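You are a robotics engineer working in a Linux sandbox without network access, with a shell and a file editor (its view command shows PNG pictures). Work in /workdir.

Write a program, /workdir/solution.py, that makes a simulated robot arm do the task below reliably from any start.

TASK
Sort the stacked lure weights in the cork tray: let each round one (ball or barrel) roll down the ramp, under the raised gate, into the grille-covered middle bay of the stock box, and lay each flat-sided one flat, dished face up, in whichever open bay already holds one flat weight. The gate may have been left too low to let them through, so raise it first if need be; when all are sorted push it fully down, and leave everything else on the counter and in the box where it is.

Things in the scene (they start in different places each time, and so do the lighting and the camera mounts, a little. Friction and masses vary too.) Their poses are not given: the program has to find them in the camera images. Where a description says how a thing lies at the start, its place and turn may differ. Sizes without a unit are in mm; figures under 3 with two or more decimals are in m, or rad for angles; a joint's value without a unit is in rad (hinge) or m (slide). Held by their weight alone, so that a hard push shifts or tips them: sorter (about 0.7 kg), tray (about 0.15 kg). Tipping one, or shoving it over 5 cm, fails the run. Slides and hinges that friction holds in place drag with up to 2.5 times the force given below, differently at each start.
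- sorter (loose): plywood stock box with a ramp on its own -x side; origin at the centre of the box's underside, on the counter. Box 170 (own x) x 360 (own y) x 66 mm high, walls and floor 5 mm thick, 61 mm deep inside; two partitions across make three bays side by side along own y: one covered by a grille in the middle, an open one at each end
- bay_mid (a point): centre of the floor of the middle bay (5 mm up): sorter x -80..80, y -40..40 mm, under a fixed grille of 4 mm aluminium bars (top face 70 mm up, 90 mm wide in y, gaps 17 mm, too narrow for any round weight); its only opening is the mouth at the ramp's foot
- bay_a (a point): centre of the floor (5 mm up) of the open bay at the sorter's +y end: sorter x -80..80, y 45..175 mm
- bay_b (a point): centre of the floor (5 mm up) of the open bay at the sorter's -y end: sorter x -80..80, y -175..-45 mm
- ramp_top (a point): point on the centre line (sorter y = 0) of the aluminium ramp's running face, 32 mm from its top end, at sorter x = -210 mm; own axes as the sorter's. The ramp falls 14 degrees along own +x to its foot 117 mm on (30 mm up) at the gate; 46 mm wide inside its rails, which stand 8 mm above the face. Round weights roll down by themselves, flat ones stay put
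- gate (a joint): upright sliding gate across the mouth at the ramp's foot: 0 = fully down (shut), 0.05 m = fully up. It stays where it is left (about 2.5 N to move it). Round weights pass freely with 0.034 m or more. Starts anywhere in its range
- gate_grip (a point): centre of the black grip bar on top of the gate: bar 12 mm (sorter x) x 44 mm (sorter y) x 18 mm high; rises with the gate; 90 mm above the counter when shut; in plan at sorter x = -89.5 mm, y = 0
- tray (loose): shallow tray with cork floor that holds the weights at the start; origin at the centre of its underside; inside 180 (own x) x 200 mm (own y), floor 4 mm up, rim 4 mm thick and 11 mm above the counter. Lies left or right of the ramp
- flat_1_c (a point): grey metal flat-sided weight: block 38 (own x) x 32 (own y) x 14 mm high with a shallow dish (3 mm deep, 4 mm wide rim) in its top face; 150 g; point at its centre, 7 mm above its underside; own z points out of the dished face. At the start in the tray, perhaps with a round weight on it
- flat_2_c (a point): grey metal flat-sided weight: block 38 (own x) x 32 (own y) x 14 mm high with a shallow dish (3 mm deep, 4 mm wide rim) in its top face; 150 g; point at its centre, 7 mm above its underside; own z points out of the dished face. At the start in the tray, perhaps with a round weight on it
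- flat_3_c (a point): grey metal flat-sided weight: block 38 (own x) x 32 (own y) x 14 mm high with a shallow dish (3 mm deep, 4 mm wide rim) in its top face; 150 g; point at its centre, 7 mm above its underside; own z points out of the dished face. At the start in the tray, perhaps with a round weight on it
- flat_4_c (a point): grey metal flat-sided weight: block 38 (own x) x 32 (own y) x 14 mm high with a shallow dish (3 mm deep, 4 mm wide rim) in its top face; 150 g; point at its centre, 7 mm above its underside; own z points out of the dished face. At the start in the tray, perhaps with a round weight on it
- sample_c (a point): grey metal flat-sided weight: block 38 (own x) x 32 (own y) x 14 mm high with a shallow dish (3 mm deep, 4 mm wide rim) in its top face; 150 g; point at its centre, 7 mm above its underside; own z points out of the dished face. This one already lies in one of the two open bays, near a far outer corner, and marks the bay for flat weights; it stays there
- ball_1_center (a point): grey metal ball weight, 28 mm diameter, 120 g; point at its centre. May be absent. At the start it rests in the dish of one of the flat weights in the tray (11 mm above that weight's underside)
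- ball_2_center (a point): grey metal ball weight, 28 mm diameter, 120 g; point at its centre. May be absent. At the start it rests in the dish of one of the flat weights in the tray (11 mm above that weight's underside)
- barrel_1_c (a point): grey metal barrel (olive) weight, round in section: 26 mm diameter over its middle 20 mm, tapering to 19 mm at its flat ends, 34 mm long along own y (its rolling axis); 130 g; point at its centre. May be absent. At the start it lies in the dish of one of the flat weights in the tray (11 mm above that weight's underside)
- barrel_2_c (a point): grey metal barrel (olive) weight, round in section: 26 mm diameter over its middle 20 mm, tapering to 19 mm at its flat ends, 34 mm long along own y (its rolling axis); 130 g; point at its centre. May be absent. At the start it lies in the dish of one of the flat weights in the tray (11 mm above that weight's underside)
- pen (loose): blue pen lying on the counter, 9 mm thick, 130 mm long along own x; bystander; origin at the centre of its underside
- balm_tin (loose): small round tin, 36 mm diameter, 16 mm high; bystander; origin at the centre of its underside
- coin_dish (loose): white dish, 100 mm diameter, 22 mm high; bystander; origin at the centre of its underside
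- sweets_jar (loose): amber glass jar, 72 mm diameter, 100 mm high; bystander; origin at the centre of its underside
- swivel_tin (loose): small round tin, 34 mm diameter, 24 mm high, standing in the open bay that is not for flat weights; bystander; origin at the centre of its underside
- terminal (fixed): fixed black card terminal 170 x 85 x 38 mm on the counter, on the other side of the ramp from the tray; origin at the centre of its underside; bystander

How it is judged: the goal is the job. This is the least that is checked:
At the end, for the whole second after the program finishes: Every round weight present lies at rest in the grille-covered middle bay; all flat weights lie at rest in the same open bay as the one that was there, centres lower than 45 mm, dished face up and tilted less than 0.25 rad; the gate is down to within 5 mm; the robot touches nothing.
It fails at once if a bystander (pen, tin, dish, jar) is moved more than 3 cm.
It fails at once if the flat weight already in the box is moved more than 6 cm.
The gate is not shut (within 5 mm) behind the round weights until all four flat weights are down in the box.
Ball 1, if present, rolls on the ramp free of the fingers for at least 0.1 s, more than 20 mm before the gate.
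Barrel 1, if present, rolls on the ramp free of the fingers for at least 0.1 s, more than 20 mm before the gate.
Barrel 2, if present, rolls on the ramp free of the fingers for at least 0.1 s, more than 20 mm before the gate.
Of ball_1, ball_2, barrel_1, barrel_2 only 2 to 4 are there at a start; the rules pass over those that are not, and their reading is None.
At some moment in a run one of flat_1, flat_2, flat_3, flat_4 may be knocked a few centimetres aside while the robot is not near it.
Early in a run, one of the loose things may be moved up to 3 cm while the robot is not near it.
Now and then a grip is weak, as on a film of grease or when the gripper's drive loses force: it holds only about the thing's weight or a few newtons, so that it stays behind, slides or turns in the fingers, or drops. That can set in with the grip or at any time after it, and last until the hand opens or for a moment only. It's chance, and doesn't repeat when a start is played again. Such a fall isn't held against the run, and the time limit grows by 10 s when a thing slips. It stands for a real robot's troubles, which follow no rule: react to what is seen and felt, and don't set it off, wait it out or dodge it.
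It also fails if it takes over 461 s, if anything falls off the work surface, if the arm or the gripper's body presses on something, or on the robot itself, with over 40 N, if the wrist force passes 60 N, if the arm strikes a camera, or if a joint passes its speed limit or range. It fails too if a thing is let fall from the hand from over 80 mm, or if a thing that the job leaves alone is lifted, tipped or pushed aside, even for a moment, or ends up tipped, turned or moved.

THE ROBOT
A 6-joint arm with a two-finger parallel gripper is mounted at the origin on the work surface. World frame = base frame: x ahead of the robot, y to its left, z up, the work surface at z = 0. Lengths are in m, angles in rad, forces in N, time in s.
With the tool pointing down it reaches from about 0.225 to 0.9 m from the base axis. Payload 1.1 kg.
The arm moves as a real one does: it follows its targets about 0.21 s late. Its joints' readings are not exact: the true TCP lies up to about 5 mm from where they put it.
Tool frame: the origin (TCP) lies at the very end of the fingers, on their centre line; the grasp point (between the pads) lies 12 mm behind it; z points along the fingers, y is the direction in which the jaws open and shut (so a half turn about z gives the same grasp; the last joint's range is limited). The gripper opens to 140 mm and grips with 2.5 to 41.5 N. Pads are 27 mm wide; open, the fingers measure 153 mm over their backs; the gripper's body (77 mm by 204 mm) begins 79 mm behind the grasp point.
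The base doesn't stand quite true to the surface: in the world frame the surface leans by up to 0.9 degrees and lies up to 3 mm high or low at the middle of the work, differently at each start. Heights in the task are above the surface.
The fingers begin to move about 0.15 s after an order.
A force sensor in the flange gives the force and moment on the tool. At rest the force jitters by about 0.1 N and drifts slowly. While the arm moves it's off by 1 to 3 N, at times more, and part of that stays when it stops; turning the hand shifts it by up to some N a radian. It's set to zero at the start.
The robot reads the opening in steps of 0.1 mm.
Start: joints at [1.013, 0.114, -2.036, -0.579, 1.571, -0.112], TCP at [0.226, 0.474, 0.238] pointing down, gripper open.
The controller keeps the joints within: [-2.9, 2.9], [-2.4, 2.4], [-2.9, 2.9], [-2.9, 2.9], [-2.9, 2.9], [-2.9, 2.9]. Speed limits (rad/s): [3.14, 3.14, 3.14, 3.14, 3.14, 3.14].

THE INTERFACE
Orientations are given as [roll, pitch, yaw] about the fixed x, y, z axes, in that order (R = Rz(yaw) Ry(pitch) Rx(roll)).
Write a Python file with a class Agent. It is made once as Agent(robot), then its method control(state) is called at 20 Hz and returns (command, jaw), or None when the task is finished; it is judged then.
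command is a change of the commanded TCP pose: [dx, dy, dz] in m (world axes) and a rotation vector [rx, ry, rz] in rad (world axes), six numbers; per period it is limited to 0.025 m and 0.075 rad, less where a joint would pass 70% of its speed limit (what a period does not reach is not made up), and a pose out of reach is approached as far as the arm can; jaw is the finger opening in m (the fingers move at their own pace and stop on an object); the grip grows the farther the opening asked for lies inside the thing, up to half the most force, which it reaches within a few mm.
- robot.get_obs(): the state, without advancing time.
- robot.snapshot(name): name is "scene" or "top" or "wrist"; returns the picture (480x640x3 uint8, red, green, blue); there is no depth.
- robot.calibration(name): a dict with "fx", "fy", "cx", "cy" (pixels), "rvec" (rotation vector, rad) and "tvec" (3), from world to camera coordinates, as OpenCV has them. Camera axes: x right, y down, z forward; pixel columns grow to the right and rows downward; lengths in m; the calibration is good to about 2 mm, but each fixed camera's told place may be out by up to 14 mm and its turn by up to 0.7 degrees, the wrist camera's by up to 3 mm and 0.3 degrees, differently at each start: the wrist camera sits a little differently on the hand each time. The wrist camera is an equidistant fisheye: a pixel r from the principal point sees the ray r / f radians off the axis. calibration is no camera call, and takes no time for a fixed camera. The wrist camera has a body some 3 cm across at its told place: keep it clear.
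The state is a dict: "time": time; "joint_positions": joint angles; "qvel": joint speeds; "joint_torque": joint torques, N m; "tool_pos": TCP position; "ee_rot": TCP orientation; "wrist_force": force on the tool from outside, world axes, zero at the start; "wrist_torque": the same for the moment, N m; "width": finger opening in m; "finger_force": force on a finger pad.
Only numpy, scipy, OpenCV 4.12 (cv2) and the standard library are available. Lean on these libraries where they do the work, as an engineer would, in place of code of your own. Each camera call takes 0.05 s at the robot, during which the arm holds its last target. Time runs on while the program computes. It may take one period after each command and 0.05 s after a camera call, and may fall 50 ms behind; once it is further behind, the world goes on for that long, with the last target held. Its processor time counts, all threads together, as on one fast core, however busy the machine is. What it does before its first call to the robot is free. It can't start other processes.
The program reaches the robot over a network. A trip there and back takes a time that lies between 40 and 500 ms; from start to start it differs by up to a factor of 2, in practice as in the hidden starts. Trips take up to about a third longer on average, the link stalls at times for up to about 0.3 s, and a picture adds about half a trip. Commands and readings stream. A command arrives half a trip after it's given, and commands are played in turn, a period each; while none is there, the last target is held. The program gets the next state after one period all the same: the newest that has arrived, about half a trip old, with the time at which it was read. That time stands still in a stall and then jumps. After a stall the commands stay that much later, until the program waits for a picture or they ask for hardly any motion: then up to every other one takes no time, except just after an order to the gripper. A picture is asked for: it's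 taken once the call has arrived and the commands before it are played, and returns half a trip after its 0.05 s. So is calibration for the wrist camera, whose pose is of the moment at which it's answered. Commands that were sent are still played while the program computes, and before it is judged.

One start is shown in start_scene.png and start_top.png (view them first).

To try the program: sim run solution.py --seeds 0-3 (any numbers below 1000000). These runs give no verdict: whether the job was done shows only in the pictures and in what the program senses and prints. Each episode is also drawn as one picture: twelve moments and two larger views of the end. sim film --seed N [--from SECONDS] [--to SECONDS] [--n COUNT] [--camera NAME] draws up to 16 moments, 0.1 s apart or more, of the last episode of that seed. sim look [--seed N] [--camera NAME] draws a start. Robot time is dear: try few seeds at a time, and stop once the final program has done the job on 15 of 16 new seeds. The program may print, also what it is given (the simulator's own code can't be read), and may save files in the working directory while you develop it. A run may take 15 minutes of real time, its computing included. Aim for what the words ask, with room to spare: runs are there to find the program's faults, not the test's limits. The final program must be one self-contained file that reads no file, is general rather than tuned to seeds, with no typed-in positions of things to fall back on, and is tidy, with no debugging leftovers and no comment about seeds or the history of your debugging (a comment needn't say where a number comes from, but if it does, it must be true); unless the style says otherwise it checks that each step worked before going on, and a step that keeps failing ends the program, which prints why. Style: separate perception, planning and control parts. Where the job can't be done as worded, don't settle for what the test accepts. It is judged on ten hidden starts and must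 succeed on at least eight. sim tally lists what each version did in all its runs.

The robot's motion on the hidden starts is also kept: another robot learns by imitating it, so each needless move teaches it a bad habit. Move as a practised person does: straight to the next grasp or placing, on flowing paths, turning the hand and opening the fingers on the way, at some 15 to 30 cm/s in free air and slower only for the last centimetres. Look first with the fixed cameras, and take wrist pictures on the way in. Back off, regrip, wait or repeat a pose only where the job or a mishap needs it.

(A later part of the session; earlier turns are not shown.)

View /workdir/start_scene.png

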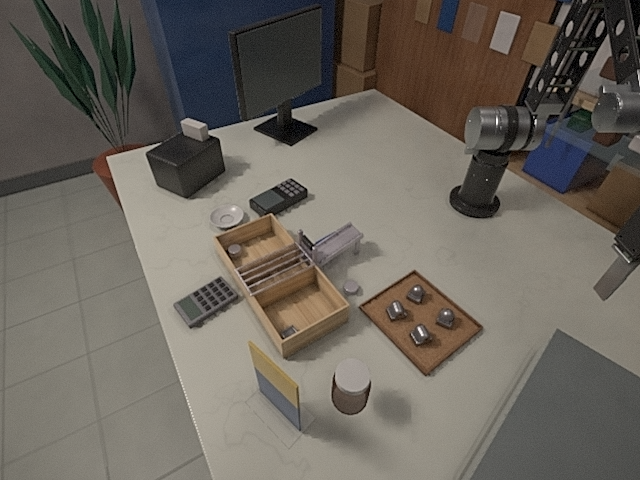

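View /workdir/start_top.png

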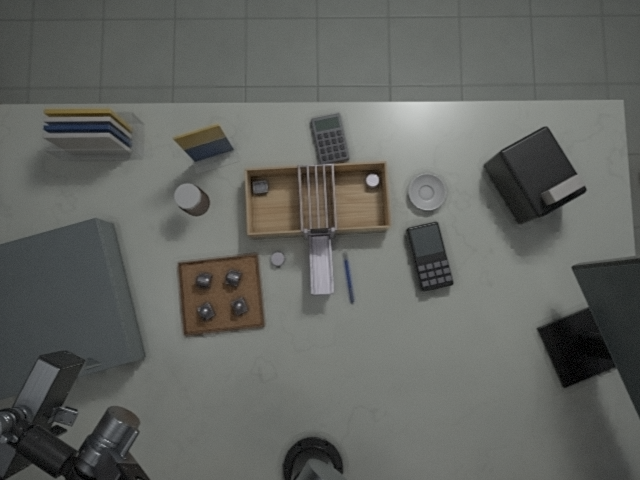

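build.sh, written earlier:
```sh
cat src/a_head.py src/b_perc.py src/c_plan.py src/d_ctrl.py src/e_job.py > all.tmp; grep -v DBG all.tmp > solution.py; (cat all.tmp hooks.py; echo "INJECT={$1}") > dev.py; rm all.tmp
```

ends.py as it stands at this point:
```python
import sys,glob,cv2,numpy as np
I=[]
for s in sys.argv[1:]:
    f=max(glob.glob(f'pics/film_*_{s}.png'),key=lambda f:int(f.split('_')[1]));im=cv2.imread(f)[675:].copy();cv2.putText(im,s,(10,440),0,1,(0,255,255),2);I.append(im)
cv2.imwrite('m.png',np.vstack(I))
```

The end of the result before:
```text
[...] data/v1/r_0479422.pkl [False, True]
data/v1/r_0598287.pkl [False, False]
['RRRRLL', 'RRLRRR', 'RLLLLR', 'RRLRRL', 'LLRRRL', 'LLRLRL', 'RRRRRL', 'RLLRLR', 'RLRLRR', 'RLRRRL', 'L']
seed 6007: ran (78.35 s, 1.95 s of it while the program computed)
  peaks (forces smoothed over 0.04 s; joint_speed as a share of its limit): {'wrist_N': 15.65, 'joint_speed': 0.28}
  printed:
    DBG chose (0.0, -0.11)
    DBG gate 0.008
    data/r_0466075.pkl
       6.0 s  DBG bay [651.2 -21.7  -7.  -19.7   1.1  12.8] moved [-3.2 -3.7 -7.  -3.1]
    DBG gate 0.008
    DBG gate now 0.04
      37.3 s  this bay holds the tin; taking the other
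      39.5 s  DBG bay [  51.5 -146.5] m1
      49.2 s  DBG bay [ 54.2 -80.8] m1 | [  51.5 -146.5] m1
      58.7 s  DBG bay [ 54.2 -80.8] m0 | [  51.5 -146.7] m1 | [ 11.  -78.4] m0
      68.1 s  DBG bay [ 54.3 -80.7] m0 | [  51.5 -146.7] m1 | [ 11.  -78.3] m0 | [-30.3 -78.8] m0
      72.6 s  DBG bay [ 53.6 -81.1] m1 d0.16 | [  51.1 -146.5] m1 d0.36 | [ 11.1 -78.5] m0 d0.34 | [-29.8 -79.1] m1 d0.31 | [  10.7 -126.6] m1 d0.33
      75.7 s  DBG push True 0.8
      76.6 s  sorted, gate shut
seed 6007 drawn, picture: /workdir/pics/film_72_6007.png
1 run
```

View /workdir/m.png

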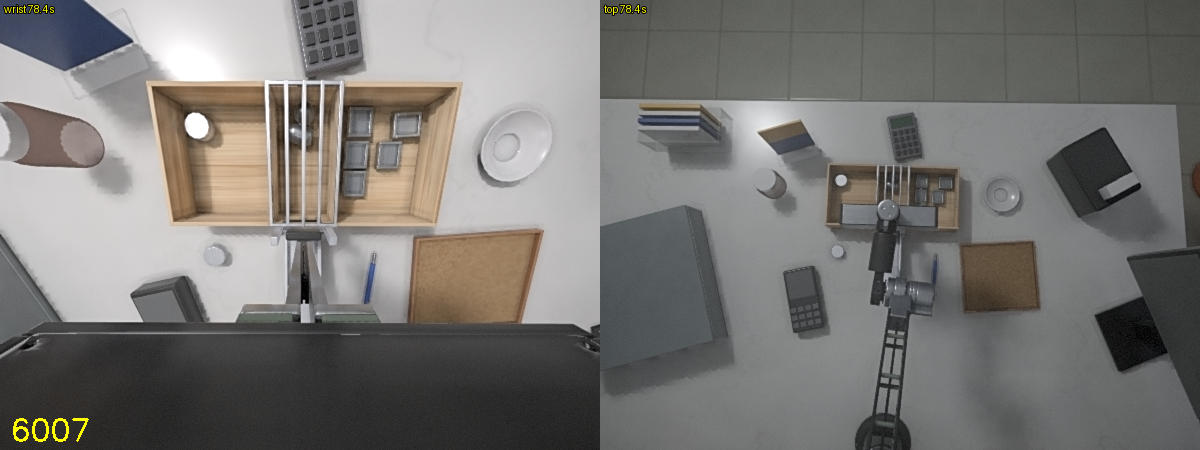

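```bash
cd /workdir && sh build.sh; awk 'length>112' solution.py; grep -c DBG solution.py; md5sum solution.py; sim run solution.py --seeds 8001-8004 && python3 ends.py 8001 8002 8003 8004
```

View /workdir/m.png

```text
0
9a8521a4e1ea893c5df045814f1f2937  solution.py
seed 8001: ran (73.2 s, 2.08 s of it while the program computed)
  peaks (forces smoothed over 0.04 s; joint_speed as a share of its limit): {'wrist_N': 12.61, 'joint_speed': 0.4}
  printed:
      71.6 s  sorted, gate shut
seed 8002: ran (87.68 s, 2.07 s of it while the program computed)
  peaks (forces smoothed over 0.04 s; joint_speed as a share of its limit): {'wrist_N': 12.11, 'joint_speed': 0.24}
  printed:
      85.9 s  sorted, gate shut
seed 8003: ran (68.78 s, 1.89 s of it while the program computed)
  peaks (forces smoothed over 0.04 s; joint_speed as a share of its limit): {'wrist_N': 13.35, 'joint_speed': 0.3}
  printed:
      67.1 s  sorted, gate shut
seed 8004: ran (80.2 s, 2.44 s of it while the program computed)
  peaks (forces smoothed over 0.04 s; joint_speed as a share of its limit): {'wrist_N': 14.32, 'joint_speed': 0.4}
  printed:
      78.6 s  sorted, gate shut
seed 8001 drawn, picture: /workdir/pics/film_76_8001.png
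seed 8002 drawn, picture: /workdir/pics/film_76_8002.png
seed 8003 drawn, picture: /workdir/pics/film_76_8003.png
seed 8004 drawn, picture: /workdir/pics/film_76_8004.png
4 run
```

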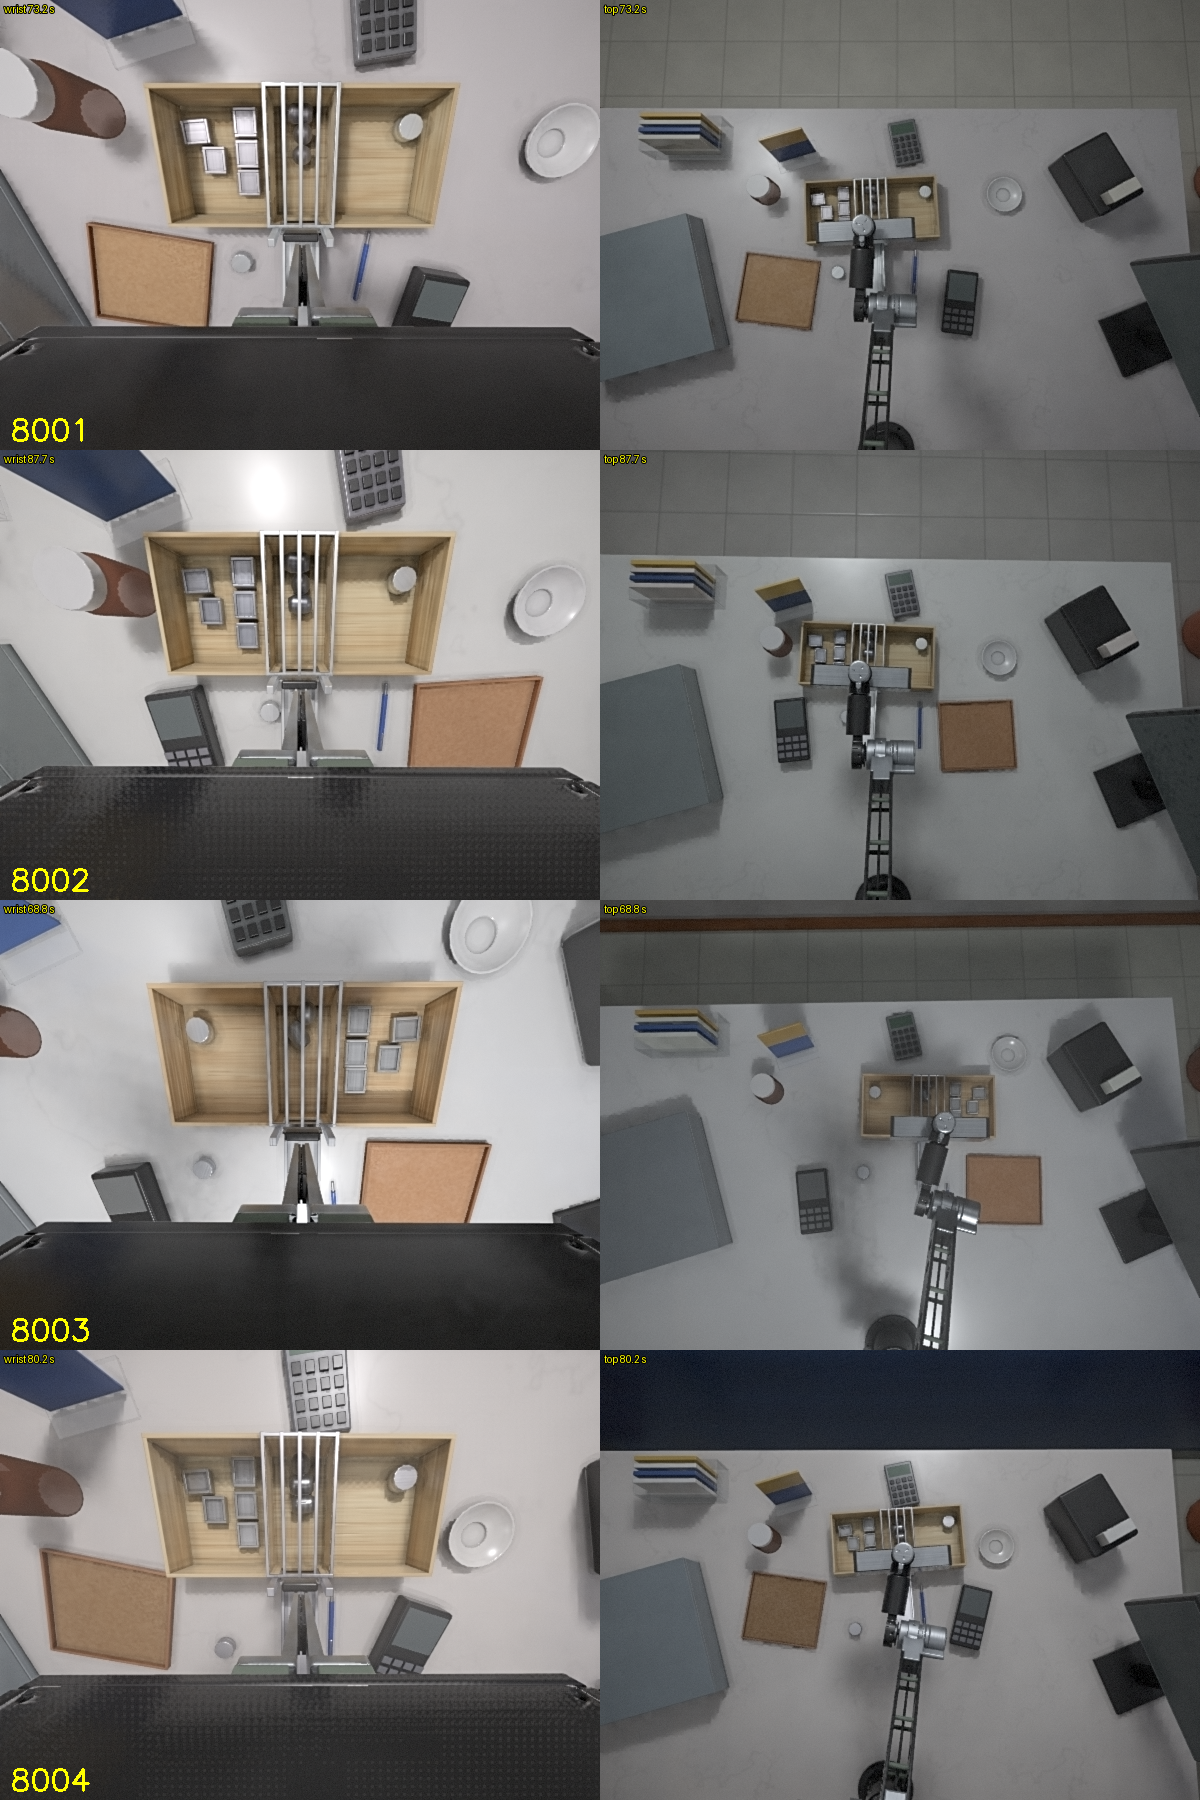

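```bash
cd /workdir && sim run solution.py --seeds 8005-8008 && python3 ends.py 8005 8006 8007 8008
```

View /workdir/m.png

```text
seed 8005: ran (87.43 s, 2.47 s of it while the program computed)
  peaks (forces smoothed over 0.04 s; joint_speed as a share of its limit): {'wrist_N': 14.45, 'joint_speed': 0.42}
  printed:
      85.9 s  sorted, gate shut
seed 8006: ran (93.04 s, 2.23 s of it while the program computed)
  peaks (forces smoothed over 0.04 s; joint_speed as a share of its limit): {'wrist_N': 14.66, 'joint_speed': 0.25}
  printed:
      91.4 s  sorted, gate shut
seed 8007: ran (79.03 s, 2.07 s of it while the program computed)
  peaks (forces smoothed over 0.04 s; joint_speed as a share of its limit): {'wrist_N': 12.57, 'joint_speed': 0.41}
  printed:
      77.4 s  sorted, gate shut
seed 8008: ran (89.01 s, 2.11 s of it while the program computed)
  peaks (forces smoothed over 0.04 s; joint_speed as a share of its limit): {'wrist_N': 16.68, 'joint_speed': 0.25}
  printed:
      87.3 s  sorted, gate shut
seed 8005 drawn, picture: /workdir/pics/film_80_8005.png
seed 8006 drawn, picture: /workdir/pics/film_80_8006.png
seed 8007 drawn, picture: /workdir/pics/film_80_8007.png
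seed 8008 drawn, picture: /workdir/pics/film_80_8008.png
4 run
```

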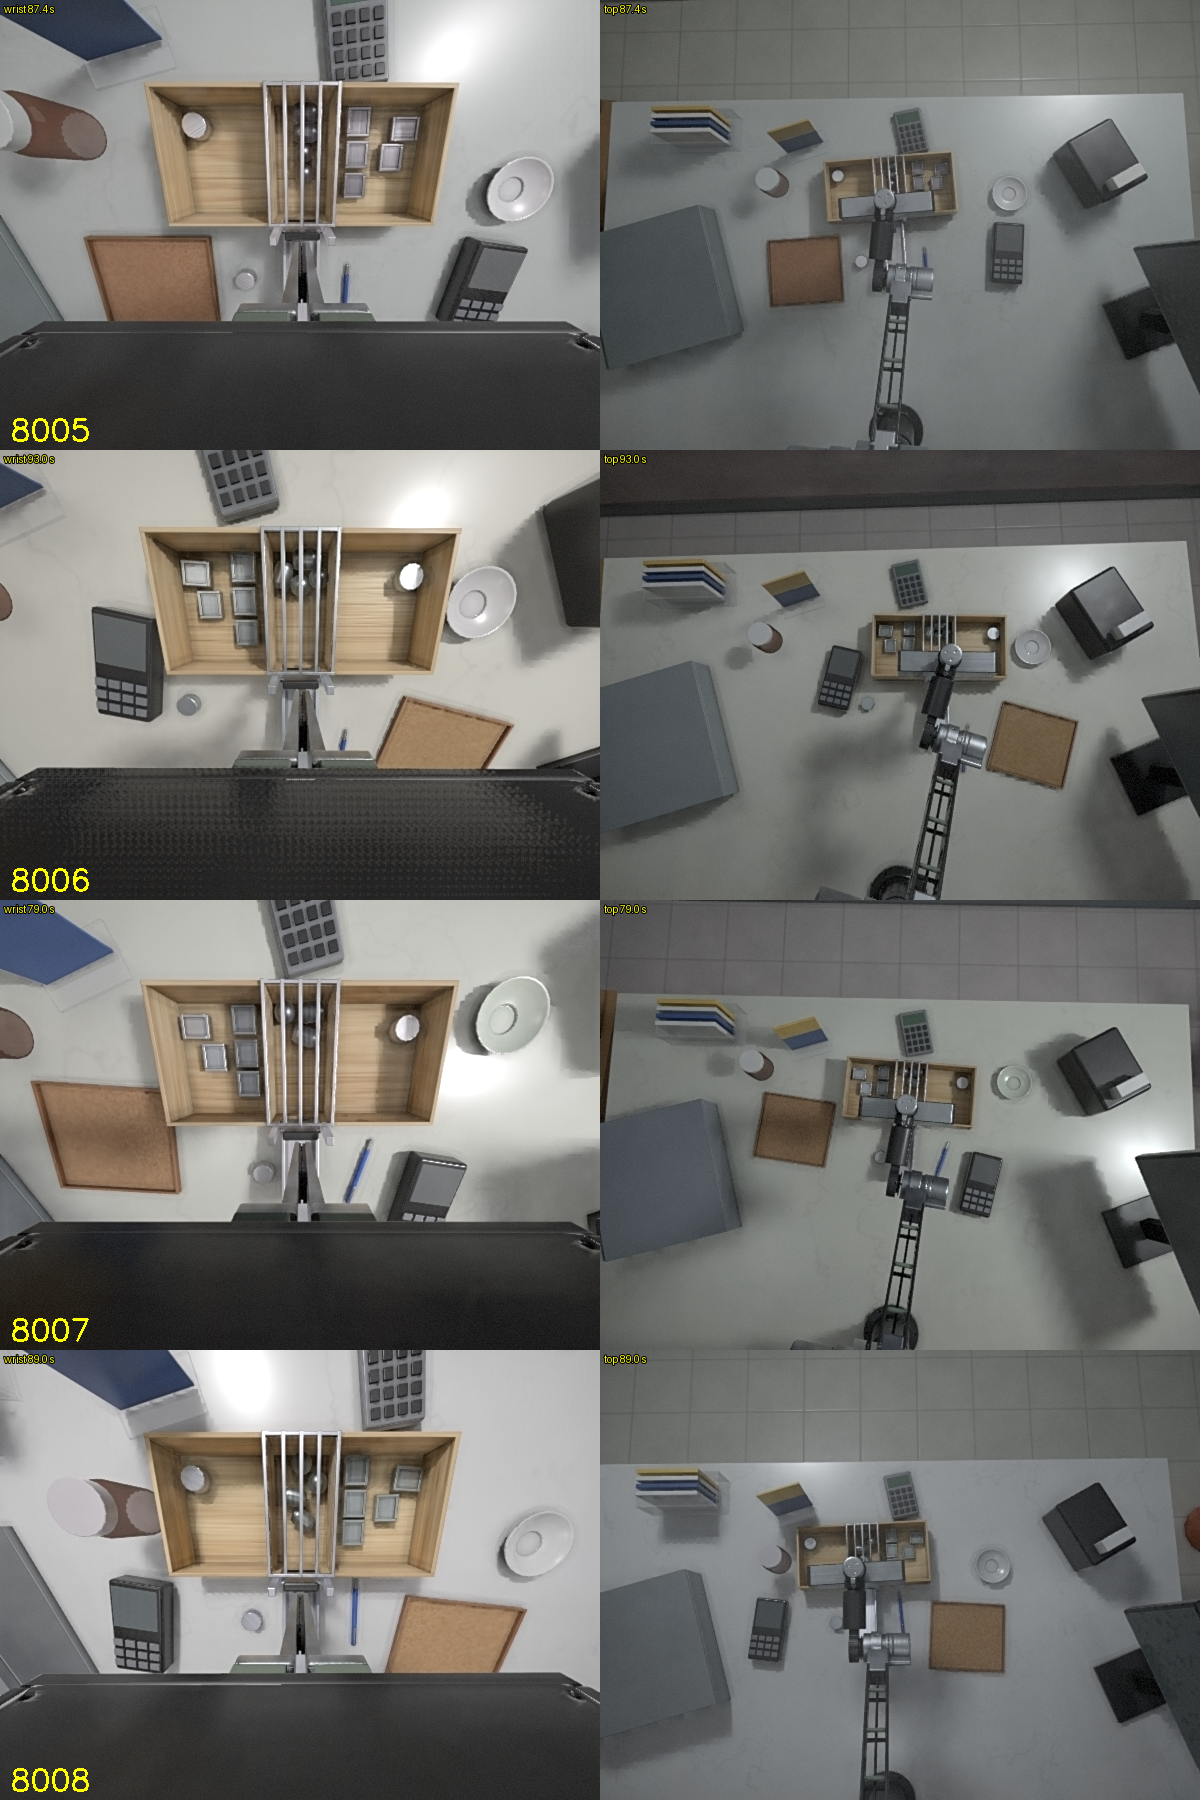

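```bash
cd /workdir && sim run solution.py --seeds 8009-8012 && python3 ends.py 8009 8010 8011 8012
```

View /workdir/m.png

```text
seed 8009: ran (77.31 s, 2.09 s of it while the program computed)
  peaks (forces smoothed over 0.04 s; joint_speed as a share of its limit): {'wrist_N': 17.24, 'joint_speed': 0.25}
  printed:
      75.8 s  sorted, gate shut
seed 8010: ran (89.88 s, 2.34 s of it while the program computed)
  peaks (forces smoothed over 0.04 s; joint_speed as a share of its limit): {'wrist_N': 13.07, 'joint_speed': 0.31}
  printed:
      88.1 s  sorted, gate shut
seed 8011: ran (95.07 s, 2.21 s of it while the program computed)
  peaks (forces smoothed over 0.04 s; joint_speed as a share of its limit): {'wrist_N': 14.33, 'joint_speed': 0.37}
  printed:
      93.4 s  sorted, gate shut
seed 8012: ran (79.21 s, 2.31 s of it while the program computed)
  peaks (forces smoothed over 0.04 s; joint_speed as a share of its limit): {'wrist_N': 11.88, 'joint_speed': 0.37}
  printed:
      77.6 s  sorted, gate shut
seed 8009 drawn, picture: /workdir/pics/film_84_8009.png
seed 8010 drawn, picture: /workdir/pics/film_84_8010.png
seed 8011 drawn, picture: /workdir/pics/film_84_8011.png
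seed 8012 drawn, picture: /workdir/pics/film_84_8012.png
4 run
```

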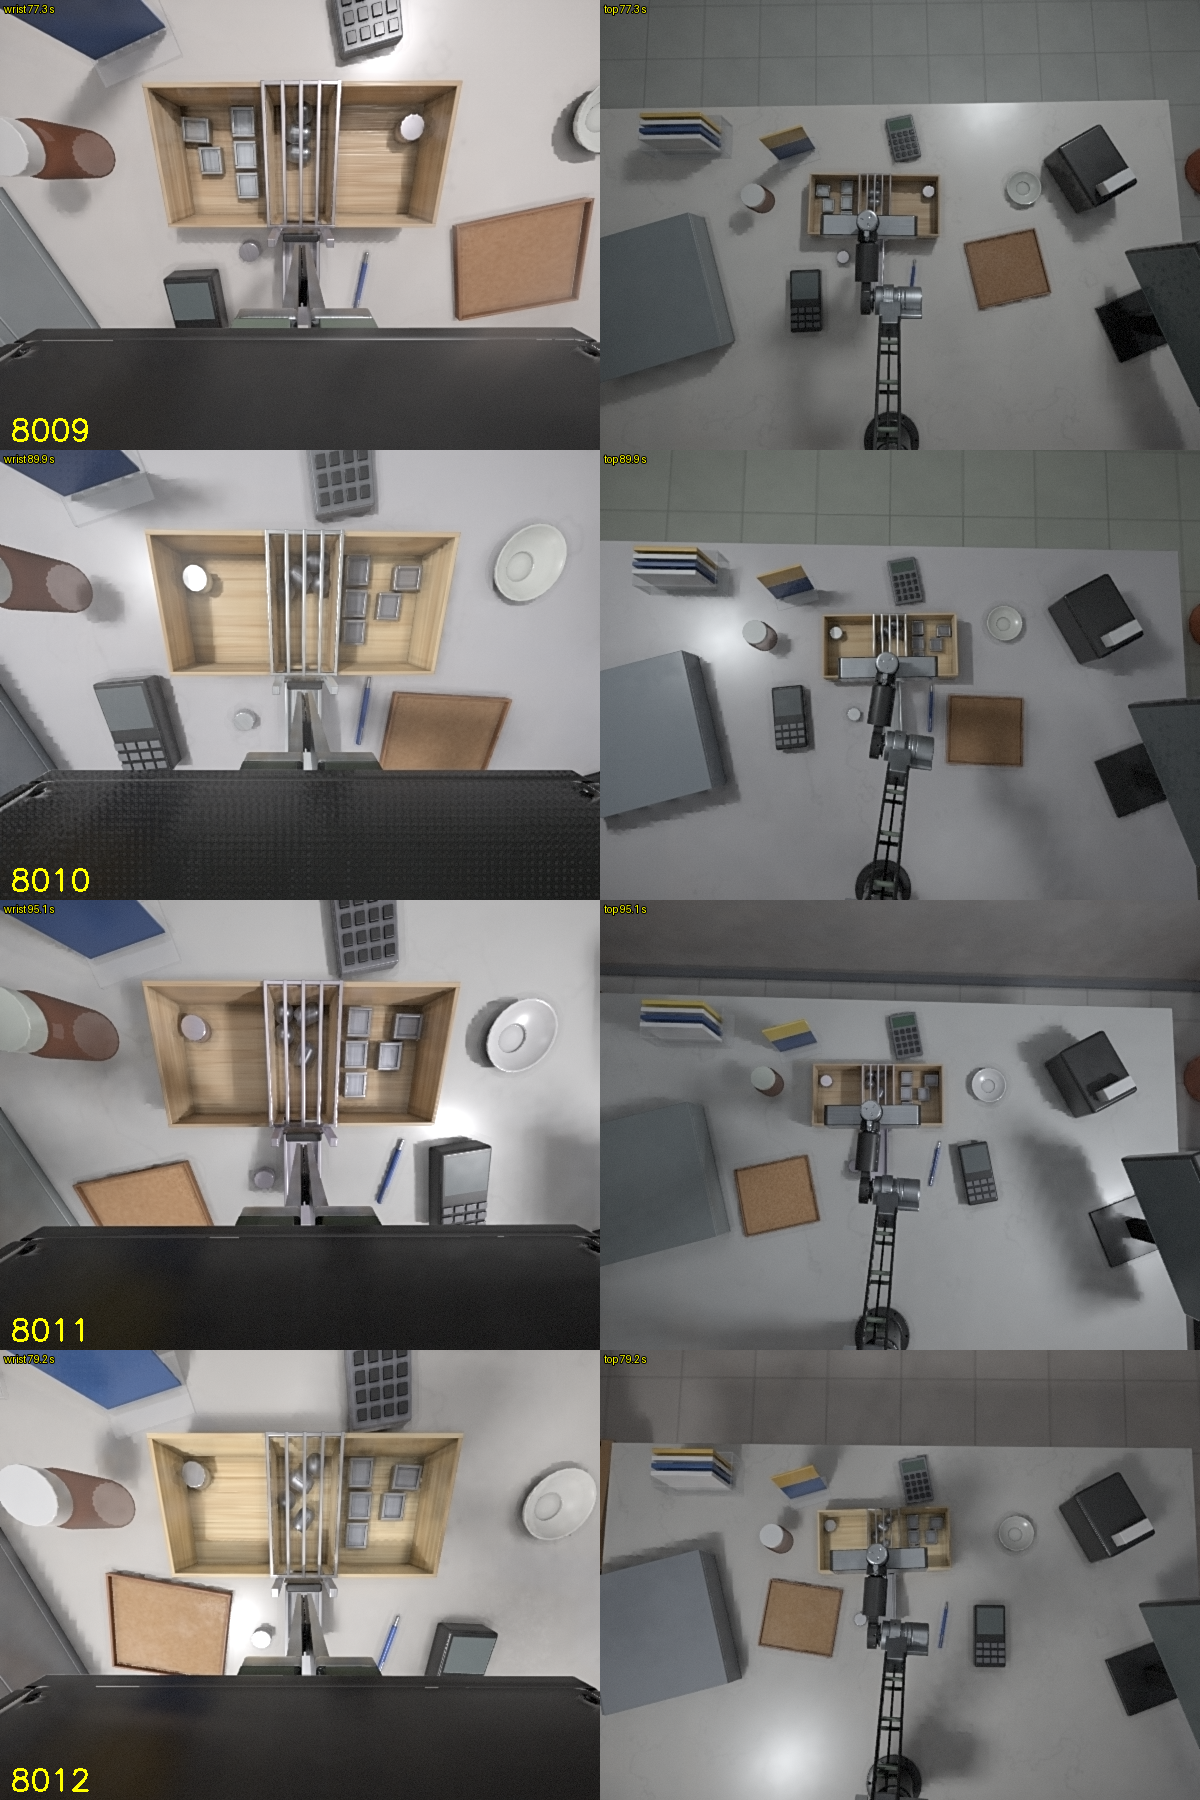

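```bash
cd /workdir && sim run solution.py --seeds 8013-8016 && python3 ends.py 8013 8014 8015 8016; for s in $(seq 8001 8016); do cp $(sim look --seed $s --camera top | awk '{print $2}') looks/$s.png; done; python3 - <<'E'
import cv2,glob,numpy as np
I=[]
for s in range(8001,8017):
    a=cv2.resize(cv2.imread(f'looks/{s}.png',0),(600,450),interpolation=cv2.INTER_AREA)
    b=cv2.imread(glob.glob(f'pics/film_*_{s}.png')[0],0)[675:,600:]
    a=np.uint8(np.clip(a*1.5*np.median(b)/np.median(a),0,255));b=np.uint8(np.clip(b*1.5,0,255))
    im=cv2.resize(np.dstack([b,b,a])[110:350,110:470].copy(),None,fx=1.35,fy=1.35);cv2.putText(im,str(s),(4,20),0,.7,(0,255,255),2);I.append(im)
cv2.imwrite('m2.png',np.vstack([np.hstack(I[k:k+4]) for k in range(0,16,4)]))
E
sim tally | tail -40; md5sum solution.py
```

View /workdir/m.png

View /workdir/m2.png

```text
seed 8013: ran (75.68 s, 2.08 s of it while the program computed)
  peaks (forces smoothed over 0.04 s; joint_speed as a share of its limit): {'wrist_N': 11.6, 'joint_speed': 0.39}
  printed:
      13.4 s  the barrel slipped from the fingers
      74.1 s  sorted, gate shut
seed 8014: ran (76.8 s, 1.82 s of it while the program computed)
  peaks (forces smoothed over 0.04 s; joint_speed as a share of its limit): {'wrist_N': 11.21, 'joint_speed': 0.35}
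  printed:
      75.1 s  sorted, gate shut
seed 8015: ran (101.13 s, 3.21 s of it while the program computed)
  peaks (forces smoothed over 0.04 s; joint_speed as a share of its limit): {'wrist_N': 13.9, 'joint_speed': 0.34}
  printed:
      38.4 s  the flat slipped from the fingers
      81.1 s  a flat weight in the bay lies face down
      83.0 s  it fell into its bay and lies as it should
      85.0 s  a flat weight in the bay lies face down
      87.0 s  it fell into its bay and lies as it should
      89.0 s  a flat weight in the bay lies face down
      90.9 s  it fell into its bay and lies as it should
      92.8 s  a flat weight in the bay lies face down
      94.7 s  it fell into its bay and lies as it should
      99.5 s  sorted, gate shut
seed 8016: ran (86.94 s, 1.92 s of it while the program computed)
  peaks (forces smoothed over 0.04 s; joint_speed as a share of its limit): {'wrist_N': 12.65, 'joint_speed': 0.43}
  printed:
      14.1 s  the barrel slipped from the fingers
      85.3 s  sorted, gate shut
seed 8013 drawn, picture: /workdir/pics/film_88_8013.png
seed 8014 drawn, picture: /workdir/pics/film_88_8014.png
seed 8015 drawn, picture: /workdir/pics/film_88_8015.png
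seed 8016 drawn, picture: /workdir/pics/film_88_8016.png
4 run
versions 1-15: 34 runs
version 16, dev.py: 1 runs, on seeds 5; peak wrist force 15 N, highest fall 32 mm, largest shift of a thing to be left alone 1 mm
version 17, solution.py: 4 runs, on seeds 2001-2004; peak wrist force 19 N, highest fall 55 mm, largest shift of a thing to be left alone 2 mm
version 18, dev.py: 1 runs, on seeds 2004; peak wrist force 13 N, highest fall 51 mm, largest shift of a thing to be left alone 2 mm
version 19, solution.py: 4 runs, on seeds 3001-3004; peak wrist force 16 N, highest fall 49 mm, largest shift of a thing to be left alone 3 mm
version 20, solution.py: 8 runs, on seeds 4001-4008; peak wrist force 16 N, highest fall 53 mm, largest shift of a thing to be left alone 2 mm
version 21, dev.py: 1 runs, on seeds 4008; peak wrist force 17 N, highest fall 53 mm, largest shift of a thing to be left alone 1 mm
version 22, solution.py: 8 runs, on seeds 5001-5008; peak wrist force 17 N, highest fall 54 mm, largest shift of a thing to be left alone 7 mm
version 23, dev.py: 1 runs, on seeds 5007; peak wrist force 14 N, highest fall 42 mm, largest shift of a thing to be left alone 2 mm
version 24, solution.py: 8 runs, on seeds 6001-6008; peak wrist force 18 N, highest fall 55 mm, largest shift of a thing to be left alone 2 mm
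version 25, dev.py: 1 runs, on seeds 6007; peak wrist force 0 N, highest fall 0 mm, largest shift of a thing to be left alone 0 mm
version 26, dev.py: 1 runs, on seeds 6007; peak wrist force 16 N, highest fall 43 mm, largest shift of a thing to be left alone 2 mm
version 27, solution.py as it stands: 16 runs, on seeds 8001-8016; peak wrist force 17 N, highest fall 56 mm, largest shift of a thing to be left alone 3 mm
9a8521a4e1ea893c5df045814f1f2937  solution.py
```

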